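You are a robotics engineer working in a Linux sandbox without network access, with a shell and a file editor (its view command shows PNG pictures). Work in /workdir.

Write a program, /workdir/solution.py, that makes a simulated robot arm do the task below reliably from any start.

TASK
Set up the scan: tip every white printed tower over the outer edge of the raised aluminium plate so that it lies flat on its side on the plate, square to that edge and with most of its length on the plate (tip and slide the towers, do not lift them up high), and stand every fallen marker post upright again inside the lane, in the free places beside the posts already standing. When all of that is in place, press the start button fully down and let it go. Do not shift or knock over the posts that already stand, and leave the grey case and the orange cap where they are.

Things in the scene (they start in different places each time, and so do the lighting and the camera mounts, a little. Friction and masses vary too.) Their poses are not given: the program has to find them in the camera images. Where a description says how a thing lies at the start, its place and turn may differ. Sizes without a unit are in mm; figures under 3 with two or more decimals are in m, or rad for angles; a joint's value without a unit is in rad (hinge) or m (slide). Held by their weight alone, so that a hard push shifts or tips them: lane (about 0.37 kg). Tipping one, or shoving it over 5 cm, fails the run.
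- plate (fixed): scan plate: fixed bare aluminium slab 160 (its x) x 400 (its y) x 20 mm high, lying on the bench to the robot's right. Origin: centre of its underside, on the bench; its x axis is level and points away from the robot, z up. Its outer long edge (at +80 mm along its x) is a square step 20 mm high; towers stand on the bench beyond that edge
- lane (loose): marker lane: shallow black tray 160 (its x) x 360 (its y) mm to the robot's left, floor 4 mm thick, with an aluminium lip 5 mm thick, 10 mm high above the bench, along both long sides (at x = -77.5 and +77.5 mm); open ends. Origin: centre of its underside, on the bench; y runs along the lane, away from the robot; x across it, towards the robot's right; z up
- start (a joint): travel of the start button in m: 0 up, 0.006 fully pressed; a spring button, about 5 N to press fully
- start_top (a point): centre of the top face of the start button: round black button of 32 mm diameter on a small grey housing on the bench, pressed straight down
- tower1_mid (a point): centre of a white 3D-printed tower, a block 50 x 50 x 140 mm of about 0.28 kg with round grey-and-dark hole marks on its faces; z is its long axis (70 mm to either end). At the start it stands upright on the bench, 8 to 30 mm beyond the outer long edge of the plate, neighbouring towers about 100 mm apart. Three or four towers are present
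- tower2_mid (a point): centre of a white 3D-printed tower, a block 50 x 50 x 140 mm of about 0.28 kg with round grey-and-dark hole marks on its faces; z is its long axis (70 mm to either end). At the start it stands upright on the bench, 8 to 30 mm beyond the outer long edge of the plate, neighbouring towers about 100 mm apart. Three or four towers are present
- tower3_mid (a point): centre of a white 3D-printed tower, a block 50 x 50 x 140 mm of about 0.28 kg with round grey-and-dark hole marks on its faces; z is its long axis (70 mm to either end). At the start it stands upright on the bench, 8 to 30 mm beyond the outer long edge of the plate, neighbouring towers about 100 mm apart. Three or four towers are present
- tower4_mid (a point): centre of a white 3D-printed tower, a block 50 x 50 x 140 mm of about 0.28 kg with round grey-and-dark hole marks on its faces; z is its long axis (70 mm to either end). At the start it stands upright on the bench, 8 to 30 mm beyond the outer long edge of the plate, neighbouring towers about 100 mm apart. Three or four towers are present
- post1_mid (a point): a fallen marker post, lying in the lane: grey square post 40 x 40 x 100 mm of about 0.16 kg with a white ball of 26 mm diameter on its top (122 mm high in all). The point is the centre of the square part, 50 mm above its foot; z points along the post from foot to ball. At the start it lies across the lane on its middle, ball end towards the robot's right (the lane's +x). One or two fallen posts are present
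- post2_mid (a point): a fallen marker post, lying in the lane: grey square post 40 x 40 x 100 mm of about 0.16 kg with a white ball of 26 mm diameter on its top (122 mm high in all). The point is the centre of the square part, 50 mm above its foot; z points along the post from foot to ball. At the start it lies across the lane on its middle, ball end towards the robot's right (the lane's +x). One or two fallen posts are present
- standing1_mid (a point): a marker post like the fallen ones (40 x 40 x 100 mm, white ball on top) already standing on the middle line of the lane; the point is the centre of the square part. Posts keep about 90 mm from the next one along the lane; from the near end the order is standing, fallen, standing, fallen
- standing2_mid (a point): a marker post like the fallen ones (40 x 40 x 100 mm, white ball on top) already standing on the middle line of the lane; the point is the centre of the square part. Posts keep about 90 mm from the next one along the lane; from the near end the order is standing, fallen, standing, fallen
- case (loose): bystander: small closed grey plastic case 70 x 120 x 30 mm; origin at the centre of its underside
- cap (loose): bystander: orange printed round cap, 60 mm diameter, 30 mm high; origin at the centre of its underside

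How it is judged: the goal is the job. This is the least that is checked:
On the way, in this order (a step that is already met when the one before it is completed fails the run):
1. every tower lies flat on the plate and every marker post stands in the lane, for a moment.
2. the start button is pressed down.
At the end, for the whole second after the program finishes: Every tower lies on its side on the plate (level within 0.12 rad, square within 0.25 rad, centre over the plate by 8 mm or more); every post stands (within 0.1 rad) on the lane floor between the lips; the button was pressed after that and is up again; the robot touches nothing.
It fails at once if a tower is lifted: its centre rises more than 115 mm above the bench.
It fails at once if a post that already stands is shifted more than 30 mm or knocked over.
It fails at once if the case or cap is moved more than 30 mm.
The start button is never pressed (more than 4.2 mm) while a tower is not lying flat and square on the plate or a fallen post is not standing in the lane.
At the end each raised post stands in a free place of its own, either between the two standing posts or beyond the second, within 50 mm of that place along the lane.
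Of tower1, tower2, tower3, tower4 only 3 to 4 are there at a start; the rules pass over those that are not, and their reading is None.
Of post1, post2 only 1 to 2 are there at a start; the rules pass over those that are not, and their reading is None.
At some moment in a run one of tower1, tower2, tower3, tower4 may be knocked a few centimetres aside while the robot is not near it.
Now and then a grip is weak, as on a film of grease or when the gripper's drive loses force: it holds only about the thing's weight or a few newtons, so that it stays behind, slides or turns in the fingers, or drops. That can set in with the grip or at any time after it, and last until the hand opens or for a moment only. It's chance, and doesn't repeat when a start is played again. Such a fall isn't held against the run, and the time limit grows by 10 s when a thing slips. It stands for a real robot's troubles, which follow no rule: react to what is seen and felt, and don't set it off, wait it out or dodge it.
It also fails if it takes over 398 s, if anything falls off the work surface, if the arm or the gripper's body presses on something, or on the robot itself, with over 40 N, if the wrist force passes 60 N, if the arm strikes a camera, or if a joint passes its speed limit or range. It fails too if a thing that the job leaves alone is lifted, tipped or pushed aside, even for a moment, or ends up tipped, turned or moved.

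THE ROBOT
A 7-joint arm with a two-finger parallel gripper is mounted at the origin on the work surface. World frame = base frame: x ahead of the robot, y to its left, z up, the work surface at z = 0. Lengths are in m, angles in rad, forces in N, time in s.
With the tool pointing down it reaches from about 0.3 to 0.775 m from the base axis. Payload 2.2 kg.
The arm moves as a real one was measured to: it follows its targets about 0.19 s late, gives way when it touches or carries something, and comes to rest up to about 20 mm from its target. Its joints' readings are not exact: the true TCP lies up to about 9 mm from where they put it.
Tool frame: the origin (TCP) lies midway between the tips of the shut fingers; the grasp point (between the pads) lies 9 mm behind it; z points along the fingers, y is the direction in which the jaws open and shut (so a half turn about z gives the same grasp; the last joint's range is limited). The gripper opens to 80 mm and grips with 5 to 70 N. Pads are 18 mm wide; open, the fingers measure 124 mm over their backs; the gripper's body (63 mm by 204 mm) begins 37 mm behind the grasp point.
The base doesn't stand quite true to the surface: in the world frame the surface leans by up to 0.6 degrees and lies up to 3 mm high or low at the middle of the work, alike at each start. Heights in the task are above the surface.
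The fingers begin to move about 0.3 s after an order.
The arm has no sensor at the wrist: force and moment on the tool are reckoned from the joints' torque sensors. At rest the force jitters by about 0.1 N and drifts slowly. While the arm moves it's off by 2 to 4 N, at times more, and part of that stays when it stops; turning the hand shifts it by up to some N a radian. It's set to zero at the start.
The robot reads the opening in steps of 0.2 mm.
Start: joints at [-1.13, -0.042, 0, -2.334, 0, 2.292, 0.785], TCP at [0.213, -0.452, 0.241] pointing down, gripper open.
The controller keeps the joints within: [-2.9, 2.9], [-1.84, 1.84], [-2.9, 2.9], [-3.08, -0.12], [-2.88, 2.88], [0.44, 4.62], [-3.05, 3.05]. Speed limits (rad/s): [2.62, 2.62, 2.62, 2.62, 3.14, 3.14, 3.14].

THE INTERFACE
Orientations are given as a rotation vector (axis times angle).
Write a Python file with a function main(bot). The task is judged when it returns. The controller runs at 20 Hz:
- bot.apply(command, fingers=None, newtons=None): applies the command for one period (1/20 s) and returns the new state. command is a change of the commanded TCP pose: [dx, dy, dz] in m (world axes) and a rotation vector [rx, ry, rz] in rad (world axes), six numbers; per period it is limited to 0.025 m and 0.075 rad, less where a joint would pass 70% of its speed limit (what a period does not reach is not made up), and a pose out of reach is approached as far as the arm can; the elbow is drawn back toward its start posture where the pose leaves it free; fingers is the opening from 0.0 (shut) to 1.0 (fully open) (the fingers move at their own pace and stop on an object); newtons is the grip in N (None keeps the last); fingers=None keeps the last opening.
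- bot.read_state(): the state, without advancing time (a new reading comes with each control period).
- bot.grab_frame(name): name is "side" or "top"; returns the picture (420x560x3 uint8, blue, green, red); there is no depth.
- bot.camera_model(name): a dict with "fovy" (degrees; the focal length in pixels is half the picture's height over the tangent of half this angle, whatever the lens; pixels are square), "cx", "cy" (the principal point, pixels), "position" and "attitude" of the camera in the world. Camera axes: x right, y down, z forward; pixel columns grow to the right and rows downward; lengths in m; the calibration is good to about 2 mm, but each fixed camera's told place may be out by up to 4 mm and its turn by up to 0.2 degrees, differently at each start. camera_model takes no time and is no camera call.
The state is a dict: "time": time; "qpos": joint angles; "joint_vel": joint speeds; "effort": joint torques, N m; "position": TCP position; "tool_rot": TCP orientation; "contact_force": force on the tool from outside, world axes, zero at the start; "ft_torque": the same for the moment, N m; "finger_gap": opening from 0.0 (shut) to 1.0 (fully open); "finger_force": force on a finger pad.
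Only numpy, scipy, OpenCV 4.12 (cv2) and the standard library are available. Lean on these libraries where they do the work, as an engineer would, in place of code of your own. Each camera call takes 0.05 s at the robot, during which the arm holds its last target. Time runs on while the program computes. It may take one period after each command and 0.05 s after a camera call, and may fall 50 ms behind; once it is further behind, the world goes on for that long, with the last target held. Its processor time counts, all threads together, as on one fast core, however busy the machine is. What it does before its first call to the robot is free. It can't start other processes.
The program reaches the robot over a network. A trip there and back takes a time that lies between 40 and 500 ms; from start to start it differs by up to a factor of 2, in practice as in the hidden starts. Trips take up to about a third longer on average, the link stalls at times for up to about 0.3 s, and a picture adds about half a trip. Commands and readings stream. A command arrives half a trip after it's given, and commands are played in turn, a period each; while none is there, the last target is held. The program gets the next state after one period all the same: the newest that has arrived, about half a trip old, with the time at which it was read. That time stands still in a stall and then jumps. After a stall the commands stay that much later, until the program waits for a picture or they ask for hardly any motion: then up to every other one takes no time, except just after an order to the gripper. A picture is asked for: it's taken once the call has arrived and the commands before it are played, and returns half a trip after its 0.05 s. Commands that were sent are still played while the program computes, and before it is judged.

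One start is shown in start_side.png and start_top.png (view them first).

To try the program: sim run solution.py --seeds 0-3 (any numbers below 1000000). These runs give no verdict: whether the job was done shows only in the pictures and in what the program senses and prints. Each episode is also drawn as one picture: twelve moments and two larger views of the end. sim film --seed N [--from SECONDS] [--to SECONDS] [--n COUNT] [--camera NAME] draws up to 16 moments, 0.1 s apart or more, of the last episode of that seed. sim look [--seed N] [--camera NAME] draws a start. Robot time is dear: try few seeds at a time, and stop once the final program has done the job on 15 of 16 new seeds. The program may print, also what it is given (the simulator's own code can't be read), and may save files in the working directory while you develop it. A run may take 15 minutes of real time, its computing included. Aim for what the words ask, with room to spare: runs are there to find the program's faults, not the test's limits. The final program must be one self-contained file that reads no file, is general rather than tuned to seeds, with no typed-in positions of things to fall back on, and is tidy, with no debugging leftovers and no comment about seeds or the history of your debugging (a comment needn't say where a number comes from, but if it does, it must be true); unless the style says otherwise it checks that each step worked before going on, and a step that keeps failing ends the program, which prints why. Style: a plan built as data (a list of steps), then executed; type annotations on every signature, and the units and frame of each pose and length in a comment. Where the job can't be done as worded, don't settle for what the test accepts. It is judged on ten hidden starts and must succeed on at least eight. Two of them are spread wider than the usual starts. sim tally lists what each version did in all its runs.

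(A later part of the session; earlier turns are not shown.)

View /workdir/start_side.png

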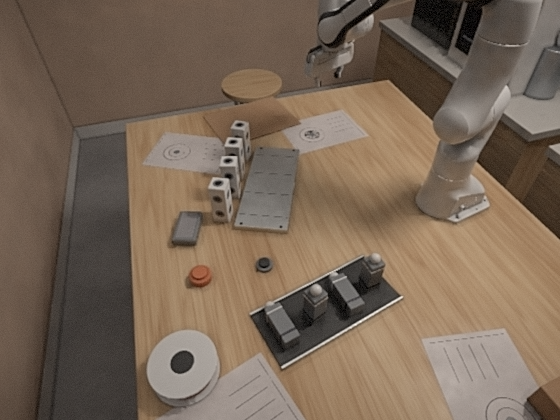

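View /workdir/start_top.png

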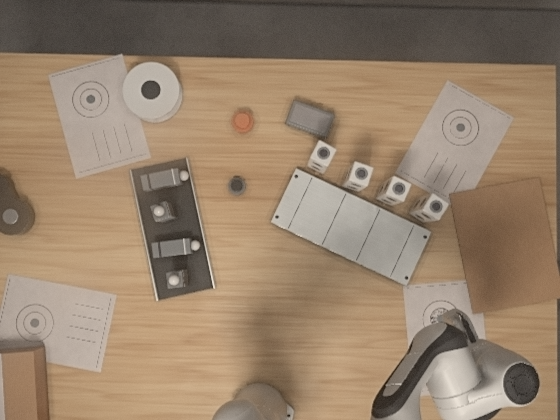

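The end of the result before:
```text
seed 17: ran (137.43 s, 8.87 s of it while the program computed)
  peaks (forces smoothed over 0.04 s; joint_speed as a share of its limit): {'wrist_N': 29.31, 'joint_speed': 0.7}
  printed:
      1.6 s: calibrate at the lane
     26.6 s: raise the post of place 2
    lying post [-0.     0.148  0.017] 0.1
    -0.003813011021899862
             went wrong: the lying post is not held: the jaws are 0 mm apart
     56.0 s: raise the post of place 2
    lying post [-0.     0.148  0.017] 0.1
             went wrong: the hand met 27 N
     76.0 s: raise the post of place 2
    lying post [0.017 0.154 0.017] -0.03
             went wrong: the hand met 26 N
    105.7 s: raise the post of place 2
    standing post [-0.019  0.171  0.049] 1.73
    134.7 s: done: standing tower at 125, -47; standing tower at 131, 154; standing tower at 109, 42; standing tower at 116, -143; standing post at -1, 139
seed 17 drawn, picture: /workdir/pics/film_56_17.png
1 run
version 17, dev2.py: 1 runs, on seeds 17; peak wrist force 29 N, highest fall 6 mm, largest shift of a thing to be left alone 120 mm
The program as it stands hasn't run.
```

```bash
cd /workdir && cat solution.py | sed -n 1,520p
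```

View /workdir/pics/film_56_17.png

```text
"""Set up the scan: lay the towers on the plate, raise the fallen posts, press start.

Units are m, rad, N and s, in literals too, unless a comment says px (picture pixels) or mm.
Frames:
  base   the robot's frame, in which it reports and takes poses.
  bench  the base frame levelled onto the work surface (z = 0), as the cameras see it.
         Things and planned hand poses are in this frame unless a comment says otherwise.
  thing  origin at a thing's centre, z up; x runs along a lying post (towards its ball) or
         tower. The plate's and the lane's axes are those of the task description.
  tool   origin at the grasp point between the pads, z along the fingers, y along the jaws.
"""
from __future__ import annotations

from collections import Counter, deque
from dataclasses import dataclass, field, replace
from functools import partial
from itertools import cycle, product
from typing import Any, Callable, Iterable, Sequence

import cv2
import numpy as np
from scipy.ndimage import maximum_filter
from scipy.optimize import least_squares, linear_sum_assignment
from scipy.spatial.transform import Rotation

Array = np.ndarray
UP = np.array([0.0, 0.0, 1.0])

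# Sizes of the things, m.
PLATE_TOP, PLATE_EDGE = 0.020, 0.080    # height; outer edge along the plate's x
LANE_FLOOR, LANE_INSIDE = 0.004, 0.075  # floor height; half the width between the lips
TOWER_WIDTH, TOWER_LENGTH = 0.050, 0.140
POST_WIDTH, POST_LENGTH, POST_PITCH = 0.040, 0.100, 0.090
BALL_RADIUS, BALL_AHEAD = 0.013, 0.059  # the latter from the centre of the square part
MARK_RADIUS, MARK_APART = 0.016, 0.060  # the round marks on a tower
BUTTON_RADIUS, HOUSING_RADIUS = 0.016, 0.023
BUTTON_TOP, HOUSING_TOP, BUTTON_STROKE = 0.0225, 0.012, 0.006
PAD_BLOCK = np.array([0.018, 0.015, 0.018])  # tool frame: the dark block that the shut pads form

TOWER_GRASP = (0.006, 0.122)  # m: out from a standing tower's axis; up from its foot
POST_GRASP = (0.041, 0.005)   # m: towards the ball; up from a lying post's axis

SEARCH_X, SEARCH_Y = (0.10, 0.88), (-0.62, 0.56)  # what the arm can work on, m, bench


class StepFailed(Exception):
    """An attempt went wrong; the message says how."""


def wrap(angle: float, period: float = 2 * np.pi) -> float:
    """The angle (rad) brought to within half a period of zero."""
    return (angle + period / 2) % period - period / 2


def box_corners(size: Array) -> Array:
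    """The corners of a box about its centre, m."""
    return np.array(list(product((-0.5, 0.5), repeat=3))) * size


# ------------------------------------------------------------------ models of the things

# What an outline looks like: weights on the steps (inside minus outside) in log brightness
# and in warmth of colour. ANY stands for a step of unknown sign.
DARK, GREY, WARM, ANY = (-1.0, 0.0), (0.0, -1.0), (0.0, 1.0), (0.0, 0.0)
PALE, DULL = (1.0, -1.0), (-0.5, -1.0)


def polygon(corners: Array, look: tuple[float, float], spacing: float) -> Array:
    """Edge probes round anticlockwise corners (m): rows of point, tangent and look."""
    rows = []
    for a, b in zip(corners, np.roll(corners, -1, axis=0)):
        length = np.linalg.norm(b - a)
        count = max(1, round(length / spacing))
        rows += [np.r_[a + (b - a) * (k + 0.5) / count, (b - a) / length, look]
                 for k in range(count)]
    return np.array(rows)


def rectangle(x: float, y: float, z: float, look: tuple[float, float],
              spacing: float = 0.012) -> Array:
    """Probes round a level x by y rectangle at height z (m, thing frame)."""
    signs = np.array([(1, 1, 2), (-1, 1, 2), (-1, -1, 2), (1, -1, 2)])
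    return polygon(signs * (x, y, z) / 2, look, spacing)


def circle(x: float, z: float, radius: float, look: tuple[float, float]) -> Array:
    """Probes round a level circle about (x, 0, z) (m, thing frame)."""
    return np.array([(x + radius * np.cos(a), radius * np.sin(a), z,
                      -np.sin(a), np.cos(a), 0, *look)
                     for a in np.linspace(0, 2 * np.pi, 16, endpoint=False)])


@dataclass(frozen=True, eq=False)
class Model:
    """How a kind of thing looks from above, and the room it takes (m, thing frame)."""
    name: str
    size: tuple[float, float, float]
    probes: Array
    ball: tuple[float, float, float] | None = None  # centre of a post's ball


PLATE = Model("plate", (0.160, 0.400, PLATE_TOP), rectangle(0.160, 0.400, 0.010, GREY, 0.02))
LANE = Model("lane", (0.160, 0.360, 0.010), rectangle(0.160, 0.360, 0.0, GREY, 0.02))
CASE = Model("case", (0.070, 0.120, 0.030), rectangle(0.070, 0.120, 0.010, GREY))
CAP = Model("cap", (0.060, 0.060, 0.030), circle(0, 0.005, 0.030, WARM))
BUTTON = Model("button", (2 * HOUSING_RADIUS, 2 * HOUSING_RADIUS, BUTTON_TOP), np.vstack([
    circle(0, BUTTON_TOP / 2, BUTTON_RADIUS, DARK),
    circle(0, HOUSING_TOP - BUTTON_TOP / 2, HOUSING_RADIUS, DULL)]))
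STANDING_TOWER = Model("standing tower", (TOWER_WIDTH, TOWER_WIDTH, TOWER_LENGTH), np.vstack([
    rectangle(TOWER_WIDTH, TOWER_WIDTH, TOWER_LENGTH / 2, ANY),
    circle(0, TOWER_LENGTH / 2, MARK_RADIUS, DARK)]))
LYING_TOWER = Model("lying tower", (TOWER_LENGTH, TOWER_WIDTH, TOWER_WIDTH), np.vstack([
    rectangle(TOWER_LENGTH, TOWER_WIDTH, TOWER_WIDTH / 2, ANY, 0.02),
    circle(MARK_APART / 2, TOWER_WIDTH / 2, MARK_RADIUS, DARK),
    circle(-MARK_APART / 2, TOWER_WIDTH / 2, MARK_RADIUS, DARK)]))
STANDING_POST = Model("standing post", (POST_WIDTH, POST_WIDTH, POST_LENGTH),
                      rectangle(POST_WIDTH, POST_WIDTH, POST_LENGTH / 2, ANY), (0, 0, BALL_AHEAD))
LYING_POST = Model("lying post", (POST_LENGTH, POST_WIDTH, POST_WIDTH),
                   rectangle(POST_LENGTH, POST_WIDTH, POST_WIDTH / 2, PALE), (BALL_AHEAD, 0, 0))


@dataclass(frozen=True, eq=False)
class Thing:
    """A model at a pose."""
    model: Model
    centre: Array       # m, bench
    yaw: float = 0.0    # rad, about the bench's z
    pitch: float = 0.0  # rad, about the thing's y

    @property
    def axes(self) -> Array:
        """Rotation matrix from the thing's frame to the bench frame."""
        return Rotation.from_euler("ZY", (self.yaw, self.pitch)).as_matrix()

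    def local(self, point: Array) -> Array:
        """Bench points in the thing's frame, m."""
        return (point - self.centre) @ self.axes

    def at(self, x: float, y: float, height: float) -> Array:
        """The bench point (m) at x, y of the thing's frame and a height above the bench."""
        return np.r_[(self.centre + self.axes @ (x, y, 0))[:2], height]


# -------------------------------------------------------------------------------- vision

@dataclass(frozen=True, eq=False)
class Camera:
    """A pinhole camera."""
    position: Array   # m, bench
    axes: Array       # rotation matrix, camera to bench
    focal: float      # px
    principal: Array  # px

    def project(self, points: Array) -> Array:
        """Pixels of bench points (m)."""
        seen = (points - self.position) @ self.axes
        return seen[..., :2] / seen[..., 2:] * self.focal + self.principal

    def ground(self, pixel: Array, height: float) -> Array:
        """The bench point (m) at the given height that a pixel shows."""
        ray = self.axes @ np.r_[(pixel - self.principal) / self.focal, 1.0]
        return self.position + ray * (height - self.position[2]) / ray[2]

    def moved(self, change: Array, pivot: Array) -> Camera:
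        """The camera turned by change[3:] (rad) about the pivot and shifted by change[:3] (m)."""
        turn = Rotation.from_rotvec(change[3:]).as_matrix()
        return replace(self, axes=turn @ self.axes,
                       position=pivot + turn @ (self.position - pivot) + change[:3])


def told_camera(told: dict[str, Any], rows: int) -> Camera:
    """The camera as the robot describes it, for pictures that many px high."""
    focal = rows / 2 / np.tan(np.radians(told["fovy"]) / 2)
    return Camera(np.array(told["position"]), Rotation.from_rotvec(told["attitude"]).as_matrix(),
                  focal, np.array([told["cx"], told["cy"]]))


@dataclass(frozen=True, eq=False)
class View:
    """A picture, as log brightness and warmth of colour per pixel, with its camera."""
    camera: Camera
    channels: Array

    @staticmethod
    def of(camera: Camera, picture: Array) -> View:
        """The view for a blue-green-red picture."""
        bgr = cv2.GaussianBlur(picture.astype(np.float32), (0, 0), 0.6) + 25
        warmth = 1.7 * np.log(bgr[..., 2] / bgr[..., 0])
        return View(camera, np.dstack([np.log(bgr.mean(axis=2)), warmth]))

    def sample(self, pixels: Array) -> Array:
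        """Both channels at an array of sub-pixel places."""
        grid = pixels.reshape(-1, pixels.shape[-2], 2).astype(np.float32)
        return cv2.remap(self.channels, grid, None, cv2.INTER_LINEAR,
                         borderMode=cv2.BORDER_REPLICATE).reshape(pixels.shape)

    def contrast(self, pixels: Array, normals: Array, looks: Array) -> Array:
        """Strength of the expected step across outline pixels with outward normals."""
        step = self.sample(pixels - 1.1 * normals) - self.sample(pixels + 1.1 * normals)
        return np.where(looks.any(axis=-1), (step * looks).sum(axis=-1),
                        np.linalg.norm(step, axis=-1) - 0.04)


def outline(camera: Camera, thing: Thing) -> tuple[Array, Array, Array]:
    """A thing's probes in the picture: pixels, outward unit normals and looks."""
    axes, probes = thing.axes, thing.model.probes
    points = thing.centre + probes[:, :3] @ axes.T
    pixels = camera.project(points)
    along = camera.project(points + 1e-3 * probes[:, 3:6] @ axes.T) - pixels
    normals = along[:, ::-1] * (-1, 1) / np.linalg.norm(along, axis=1, keepdims=True)
    looks = probes[:, 6:]
    if thing.model.ball is not None:
        ball = thing.centre + axes @ thing.model.ball
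        ring = circle(0, 0, 1.0, PALE)
        rim = camera.project(ball + BALL_RADIUS * ring[:, :3] @ camera.axes.T)
        pixels, normals = np.vstack([pixels, rim]), np.vstack([normals, ring[:, :2]])
        looks = np.vstack([looks, ring[:, 6:]])
    return pixels, normals, looks


def support(view: View, thing: Thing) -> float:
    """How well the picture bears a thing out, up to 1."""
    return float(np.tanh(view.contrast(*outline(view.camera, thing)) / 0.25).mean())


def joint_support(views: Sequence[View], thing: Thing) -> float:
    """The support in the top and the side view together; the top view counts double."""
    return float(np.average([support(view, thing) for view in views], weights=(2, 1)))


def find_edges(view: View, thing: Thing, reach: float) -> tuple[Array, Array, Array]:
    """The best edge within reach (px) of each probe: pixels, normals and weights."""
    pixels, normals, looks = outline(view.camera, thing)
    offsets = np.arange(-reach, reach + 0.1, 0.25)
    strength = view.contrast(pixels + offsets[:, None, None] * normals, normals, looks)
    best = (strength * np.exp(-0.5 * (offsets[:, None] / reach) ** 2)).argmax(axis=0)
    peak = strength[best, np.arange(len(best))]
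    weights = np.clip(peak / 0.25, 0, 1) * (np.abs(offsets[best]) < reach)
    return pixels + offsets[best, None] * normals, normals, weights


def edge_errors(camera: Camera, thing: Thing, edges: tuple[Array, Array, Array]) -> Array:
    """Weighted distances (px) from a thing's outline to the edges found for it."""
    pixels, normals, weights = edges
    return weights * ((outline(camera, thing)[0] - pixels) * normals).sum(axis=1)


def nudged(thing: Thing, change: Array) -> Thing:
    """The thing changed by x, y (m), yaw (rad) and, if given, z (m) and pitch (rad)."""
    x, y, yaw, z, pitch = np.pad(change, (0, 5 - len(change)))
    return Thing(thing.model, thing.centre + (x, y, z), thing.yaw + yaw, thing.pitch + pitch)


def refine(views: Sequence[View], thing: Thing, reaches: Sequence[float] = (2.5, 1.5),
           airborne: bool = False) -> Thing:
    """The thing fitted to the edges; if airborne, its height and pitch are fitted too."""
    leeway = np.array([0.01, 0.01, 0.2, 0.01, 0.1])[:5 if airborne else 3]  # m and rad
    for reach in reaches:
        edges = [find_edges(view, thing, reach) for view in views]

        def errors(change: Array) -> Array:
            moved = nudged(thing, change * leeway)
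            return np.concatenate([change] + [edge_errors(view.camera, moved, found)
                                              for view, found in zip(views, edges)])

        fit = least_squares(errors, np.zeros(len(leeway)), loss="soft_l1", f_scale=0.5, max_nfev=4)
        thing = nudged(thing, fit.x * leeway)
    return thing


def align_cameras(told: Sequence[Camera], views: Sequence[View], things: Sequence[Thing],
                  reach: float) -> list[View]:
    """The views with the told cameras corrected to agree on things that rest on the bench."""
    mount = np.array([0.003] * 3 + [0.002] * 3)       # doubt in a camera's pose, m and rad
    bench = np.array([0, 0, 0.003, 0.008, 0.008, 0])  # doubt in the surface's pose, m and rad
    leeway = np.array([0.02, 0.02, 0.2])              # a thing's x, y (m) and yaw (rad)
    middle = np.mean([thing.centre for thing in things], axis=0)
    edges = [[find_edges(view, thing, reach) for thing in things] for view in views]
    split = 6 * (len(views) + 1)

    def cameras(x: Array) -> list[Camera]:
        common, *own = x[:split].reshape(-1, 6)
        return [camera.moved(change * mount, camera.position).moved(common * bench, middle)
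                for camera, change in zip(told, own)]

    def errors(x: Array) -> Array:
        moved = [nudged(thing, change * leeway)
                 for thing, change in zip(things, x[split:].reshape(-1, 3))]
        return np.concatenate([0.7 * x] + [edge_errors(camera, thing, found)
                                           for camera, row in zip(cameras(x), edges)
                                           for thing, found in zip(moved, row)])

    fit = least_squares(errors, np.zeros(split + 3 * len(things)), loss="soft_l1", max_nfev=6)
    return [replace(view, camera=camera) for view, camera in zip(views, cameras(fit.x))]


def find_slab(top: View, model: Model, y_range: tuple[float, float] = SEARCH_Y) -> Thing | None:
    """Where a model's footprint best fits a grey patch, its centre within a range of y (m)."""
    cell, rim = 0.005, 0.015  # m: grid of the search; width of the border that must be empty
    x, y = np.meshgrid(np.arange(*SEARCH_X, cell), np.arange(*SEARCH_Y, cell), indexing="ij")
    plan = top.sample(top.camera.project(np.dstack([x, y, np.full_like(x, model.size[2])])))
    warmth = plan[..., 1] / np.median(plan[..., 1])  # 1 on wood, about 0 on grey
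    filled = np.interp(warmth, (0.5, 0.75), (1, 0)).astype(np.float32)
    half = np.array(model.size[:2]) / 2
    count = int((np.linalg.norm(half) + rim) / cell) + 1
    offsets = np.moveaxis(np.mgrid[-count:count + 1, -count:count + 1], 0, -1) * cell
    allowed = (y_range[0] <= y) & (y <= y_range[1])
    found = []
    for yaw in np.arange(-np.pi / 2, np.pi / 2, 0.05):
        turn = Rotation.from_euler("z", yaw).as_matrix()[:2, :2]
        outside = (np.abs(offsets @ turn) - half).max(axis=-1)
        inner, border = outside < 0, (outside >= 0) & (outside < rim)
        kernel = inner / inner.sum() - 0.7 * border / border.sum()
        match = cv2.filter2D(filled, -1, kernel.astype(np.float32)) * allowed
        found.append((match.max(), match.argmax(), yaw))
    match, index, yaw = max(found)
    if match < 0.4:
        return None
    place = np.array([x.flat[index], y.flat[index], model.size[2] / 2])
    return refine([top], Thing(model, place, yaw), (3.0, 2.0))


def find_fixtures(top: View) -> tuple[Thing, Thing]:
    """The plate, on the robot's right with its x outwards, and the lane with its y outwards."""
    plate = find_slab(top, PLATE, (SEARCH_Y[0], 0.0))
    lane = plate and find_slab(top, LANE, (plate.centre[1] + PLATE.size[0], SEARCH_Y[1]))
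    if lane is None:
        raise StepFailed("the plate or the lane is not to be seen")
    return tuple(replace(slab, yaw=wrap(slab.yaw + np.pi * (slab.axes[:, axis] @ slab.centre < 0)))
                 for slab, axis in ((plate, 0), (lane, 1)))


def find_spots(top: View, radius: float, look: tuple[float, float], least: float,
               near: Thing, reach: float) -> list[Array]:
    """Pixels of round spots of about the given radius (m) within reach (m) of a thing."""
    size = radius * top.camera.focal / (top.camera.position[2] - 0.06)  # px
    image = top.channels @ np.array(look, np.float32)

    def shifted(offset: Array) -> Array:
        return cv2.warpAffine(image, np.c_[np.eye(2), offset], image.shape[::-1],
                              borderMode=cv2.BORDER_REPLICATE)

    steps = np.sort([shifted(0.5 * size * ray) - shifted(1.3 * size * ray)
                     for ray in circle(0, 0, 1.0, look)[:, :2]], axis=0)
    votes = cv2.GaussianBlur(steps[2:8].mean(axis=0), (0, 0), 0.8)  # the weaker directions decide
    peaks = np.argwhere((votes == maximum_filter(votes, 11)) & (votes > least))[:, ::-1]
    limit = np.array(near.model.size[:2]) / 2 + reach
    return [peak for peak in peaks.astype(float)
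            if (np.abs(near.local(top.camera.ground(peak, 0.06))[:2]) < limit).all()]


@dataclass(frozen=True)
class Guess:
    """One way to explain a round spot."""
    model: Model
    height: float                     # m, of the thing's centre above the bench
    spot: tuple[float, float, float]  # m, the spot in the thing's frame
    turns: float                      # rad, the range of yaw to try
    airborne: bool = False            # whether it may rest askew on something


def fit_guess(views: Sequence[View], spot: Array, guess: Guess) -> tuple[float, Thing]:
    """The support for the best fit of a guess at a spot (px) of the top view, and that fit."""
    top = views[0]
    anchor = top.camera.ground(spot, guess.height + guess.spot[2])
    tries = [Thing(guess.model, anchor - Rotation.from_euler("z", yaw).apply(guess.spot), yaw)
             for yaw in np.arange(0, guess.turns, 0.1)]
    thing = refine([top], max(tries, key=partial(support, top)), (2.5,))
    thing = refine(views, thing, airborne=guess.airborne)
    return joint_support(views, thing), thing


def explain(views: Sequence[View], spots: Sequence[Array], guesses: Sequence[Guess],
            least: float) -> list[Thing]:
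    """The things that best explain the spots of the top view, clearest first.

    A spot that lies on a thing already found counts as explained.
    """
    fits = [(*fit_guess(views, spot, guess), spot) for spot, guess in product(spots, guesses)]
    things: list[Thing] = []
    for score, thing, spot in sorted(fits, key=lambda fit: -fit[0]):
        if score > least and not any(covers(views[0].camera, other, spot) or overlap(thing, other)
                                     or overlap(other, thing) for other in things):
            things.append(thing)
    return things


def covers(camera: Camera, thing: Thing, pixel: Array) -> bool:
    """Whether a pixel lies within a thing's silhouette."""
    corners = box_corners(np.array(thing.model.size))
    if thing.model.ball is not None:
        corners = np.vstack([corners, thing.model.ball + box_corners(np.full(3, BALL_RADIUS))])
    hull = cv2.convexHull(camera.project(thing.centre + corners @ thing.axes.T).astype(np.float32))
    return cv2.pointPolygonTest(hull, tuple(pixel), False) >= 0


def overlap(a: Thing, b: Thing) -> bool:
    """Whether the middle line of a runs through the footprint of b."""
    ends = np.linspace(-0.5, 0.5, 5)[:, None] * (a.model.size[0] - a.model.size[1])
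    line = b.local(a.centre + ends * a.axes[:, 0])
    return bool((np.abs(line[:, :2]) < np.array(b.model.size[:2]) / 2 + 0.005).all(axis=1).any())


def find_towers(views: Sequence[View], plate: Thing, least: float = 0.55) -> list[Thing]:
    """All towers, standing or lying, that have at least the given support."""
    mark = (MARK_APART / 2, 0, TOWER_WIDTH / 2)
    return explain(views, find_spots(views[0], MARK_RADIUS, DARK, 0.12, plate, 0.2), [
        Guess(STANDING_TOWER, TOWER_LENGTH / 2, (0, 0, TOWER_LENGTH / 2), np.pi / 2),
        Guess(LYING_TOWER, PLATE_TOP + TOWER_WIDTH / 2, mark, 2 * np.pi, airborne=True),
        Guess(LYING_TOWER, TOWER_WIDTH / 2, mark, 2 * np.pi, airborne=True)], least)


def find_posts(views: Sequence[View], lane: Thing) -> list[Thing]:
    """All posts, standing or lying."""
    return explain(views, find_spots(views[0], BALL_RADIUS, PALE, 0.1, lane, 0.15), [
        Guess(STANDING_POST, LANE_FLOOR + POST_LENGTH / 2, STANDING_POST.ball, np.pi / 2),
        Guess(LYING_POST, LANE_FLOOR + POST_WIDTH / 2, LYING_POST.ball, 2 * np.pi, airborne=True)],
        0.43)


def find_round(views: Sequence[View], model: Model, lane: Thing,
               others: Sequence[Thing]) -> Thing | None:
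    """The button or the cap: the best round spot of its look that is none of the other things."""
    top, look = views[0], tuple(model.probes[-1, 6:])
    wood = np.median(top.channels, axis=(0, 1))
    fits = []
    for spot in find_spots(top, model.size[0] / 2, look, 0.10, lane, 0.5):
        place = top.camera.ground(spot, model.size[2] / 2)
        in_area = SEARCH_X[0] < place[0] < SEARCH_X[1] and SEARCH_Y[0] < place[1] < SEARCH_Y[1]
        if (in_area and (top.sample(spot[None])[0] - wood) @ look > 0.08
                and not any(covers(top.camera, other, spot) for other in [lane, *others])):
            fits.append(refine([top], Thing(model, place)))
    return max((fit for fit in fits if joint_support(views, fit) > 0.25),
               key=partial(joint_support, views), default=None)


def find_pads(view: View, point: Array, turn: Rotation) -> tuple[Array, float]:
    """The pixel of the shut pads, expected near a grasp point (m, bench), and its support."""
    corners = view.camera.project(point + turn.apply(box_corners(PAD_BLOCK)))
    hull = cv2.convexHull(corners.astype(np.float32))[:, 0]
    probes = polygon(np.c_[hull, np.zeros(len(hull))], DARK, 1.0)
    normals = probes[:, 4:2:-1] * (1, -1)
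    shifts = np.array(list(product(np.arange(-9, 9.1, 0.25), repeat=2)))  # px
    steps = view.contrast(probes[:, :2] + shifts[:, None], normals, probes[:, 6:])
    scores = np.tanh(steps / 0.8).mean(axis=1)
    return view.camera.project(point) + shifts[scores.argmax()], float(scores.max())


def find_held_post(top: View, grasp: Hand, away: float) -> tuple[float, Thing]:
    """How far (rad) a held post's foot has swung out towards a heading (rad), and that post.

    The face on that side shows from above for a length that grows with the swing.
    """
    ahead, up = POST_GRASP

    def swung(lean: float, shift: Array) -> Thing:
        post = Thing(LYING_POST, grasp.point, away + np.pi, lean - np.pi / 2)
        return replace(post, centre=post.at(0, 0, grasp.point[2]) - post.axes @ (ahead, 0, -up)
                       + Rotation.from_euler("z", away).apply((*shift, 0)))

    def evidence(post: Thing) -> float:
        pixels, normals, looks = outline(top.camera, post)
        spans = np.minimum(np.linalg.norm(pixels - np.roll(pixels, 1, axis=0), axis=1), 5.0)  # px
        spans[len(LYING_POST.probes):] = 4.0  # the ball, which is clearest, counts extra
        return float(spans @ (np.tanh(top.contrast(pixels, normals, looks) / 0.15) - 0.35))

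    shifts = list(product(np.arange(-0.008, 0.0081, 0.002), (-0.003, 0.0, 0.003)))  # m
    lean, shift = max(product(np.arange(0, 1.55, 0.05), shifts),
                      key=lambda guess: evidence(swung(*guess)))
    return lean, swung(lean, shift)


# ----------------------------------------------------------------------------------- arm

PERIOD = 0.05         # s, of the controller
TIP_AHEAD = 0.009     # m, from the grasp point to the TCP
FULL_GAP = 0.080      # m, between the open pads
TURN_ARM = 0.20       # m of travel that count as one rad of turn
FORCE_LIMIT = 25.0    # N; more than this on the tool ends a move
SAFE_HEIGHT = 0.23    # m above the bench, of the grasp point as the arm travels
FAST, BRISK, SLOW, CREEP = 0.30, 0.12, 0.045, 0.010  # m/s

# The arm's links as modified Denavit-Hartenberg rows: a (m), d (m), alpha (quarter turns).
LINKS = ((0, 0.333, 0), (0, 0, -1), (0, 0.316, 1), (0.0825, 0, 1),
         (-0.0825, 0.384, -1), (0, 0, 1), (0.088, 0.2194, 1))
# True minus read joint angles (rad), fitted to camera sightings of the pads in many postures.
JOINT_ZEROS = np.array([-0.0018, 0.0024, 0.0011, -0.0072, 0.0137, 0.0045, 0.0])


def tcp_pose(joints: Array) -> tuple[Array, Rotation]:
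    """The TCP's position (m) and orientation in the base frame for joint angles (rad)."""
    position, turn = np.zeros(3), Rotation.identity()
    for (a, d, alpha), angle in zip(LINKS, joints):
        position = position + turn.apply((a, 0, 0))
        turn = turn * Rotation.from_euler("XZ", (alpha * np.pi / 2, angle))
        position = position + turn.apply((0, 0, d))
    return position, turn * Rotation.from_euler("z", -np.pi / 4)


@dataclass(frozen=True, eq=False)
class Hand:
    """A pose of the gripper with its jaws level."""
    point: Array       # m, bench: the grasp point
    yaw: float         # rad: heading of the tool's x, square to the jaws
    tilt: float = 0.0  # rad: how far the body leans from upright towards that heading

    @property
    def turn(self) -> Rotation:
        """Rotation from the tool frame to the bench frame."""
        return Rotation.from_euler("ZYX", (self.yaw, self.tilt, np.pi))

    def shifted(self, shift: Array) -> Hand:
        """The pose moved by a vector (m, bench)."""
        return replace(self, point=self.point + shift)

    def at_height(self, height: float) -> Hand:
        """The pose moved straight up or down to a height (m) above the bench."""
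        return replace(self, point=np.r_[self.point[:2], height])

    def backed(self, distance: float) -> Hand:
```

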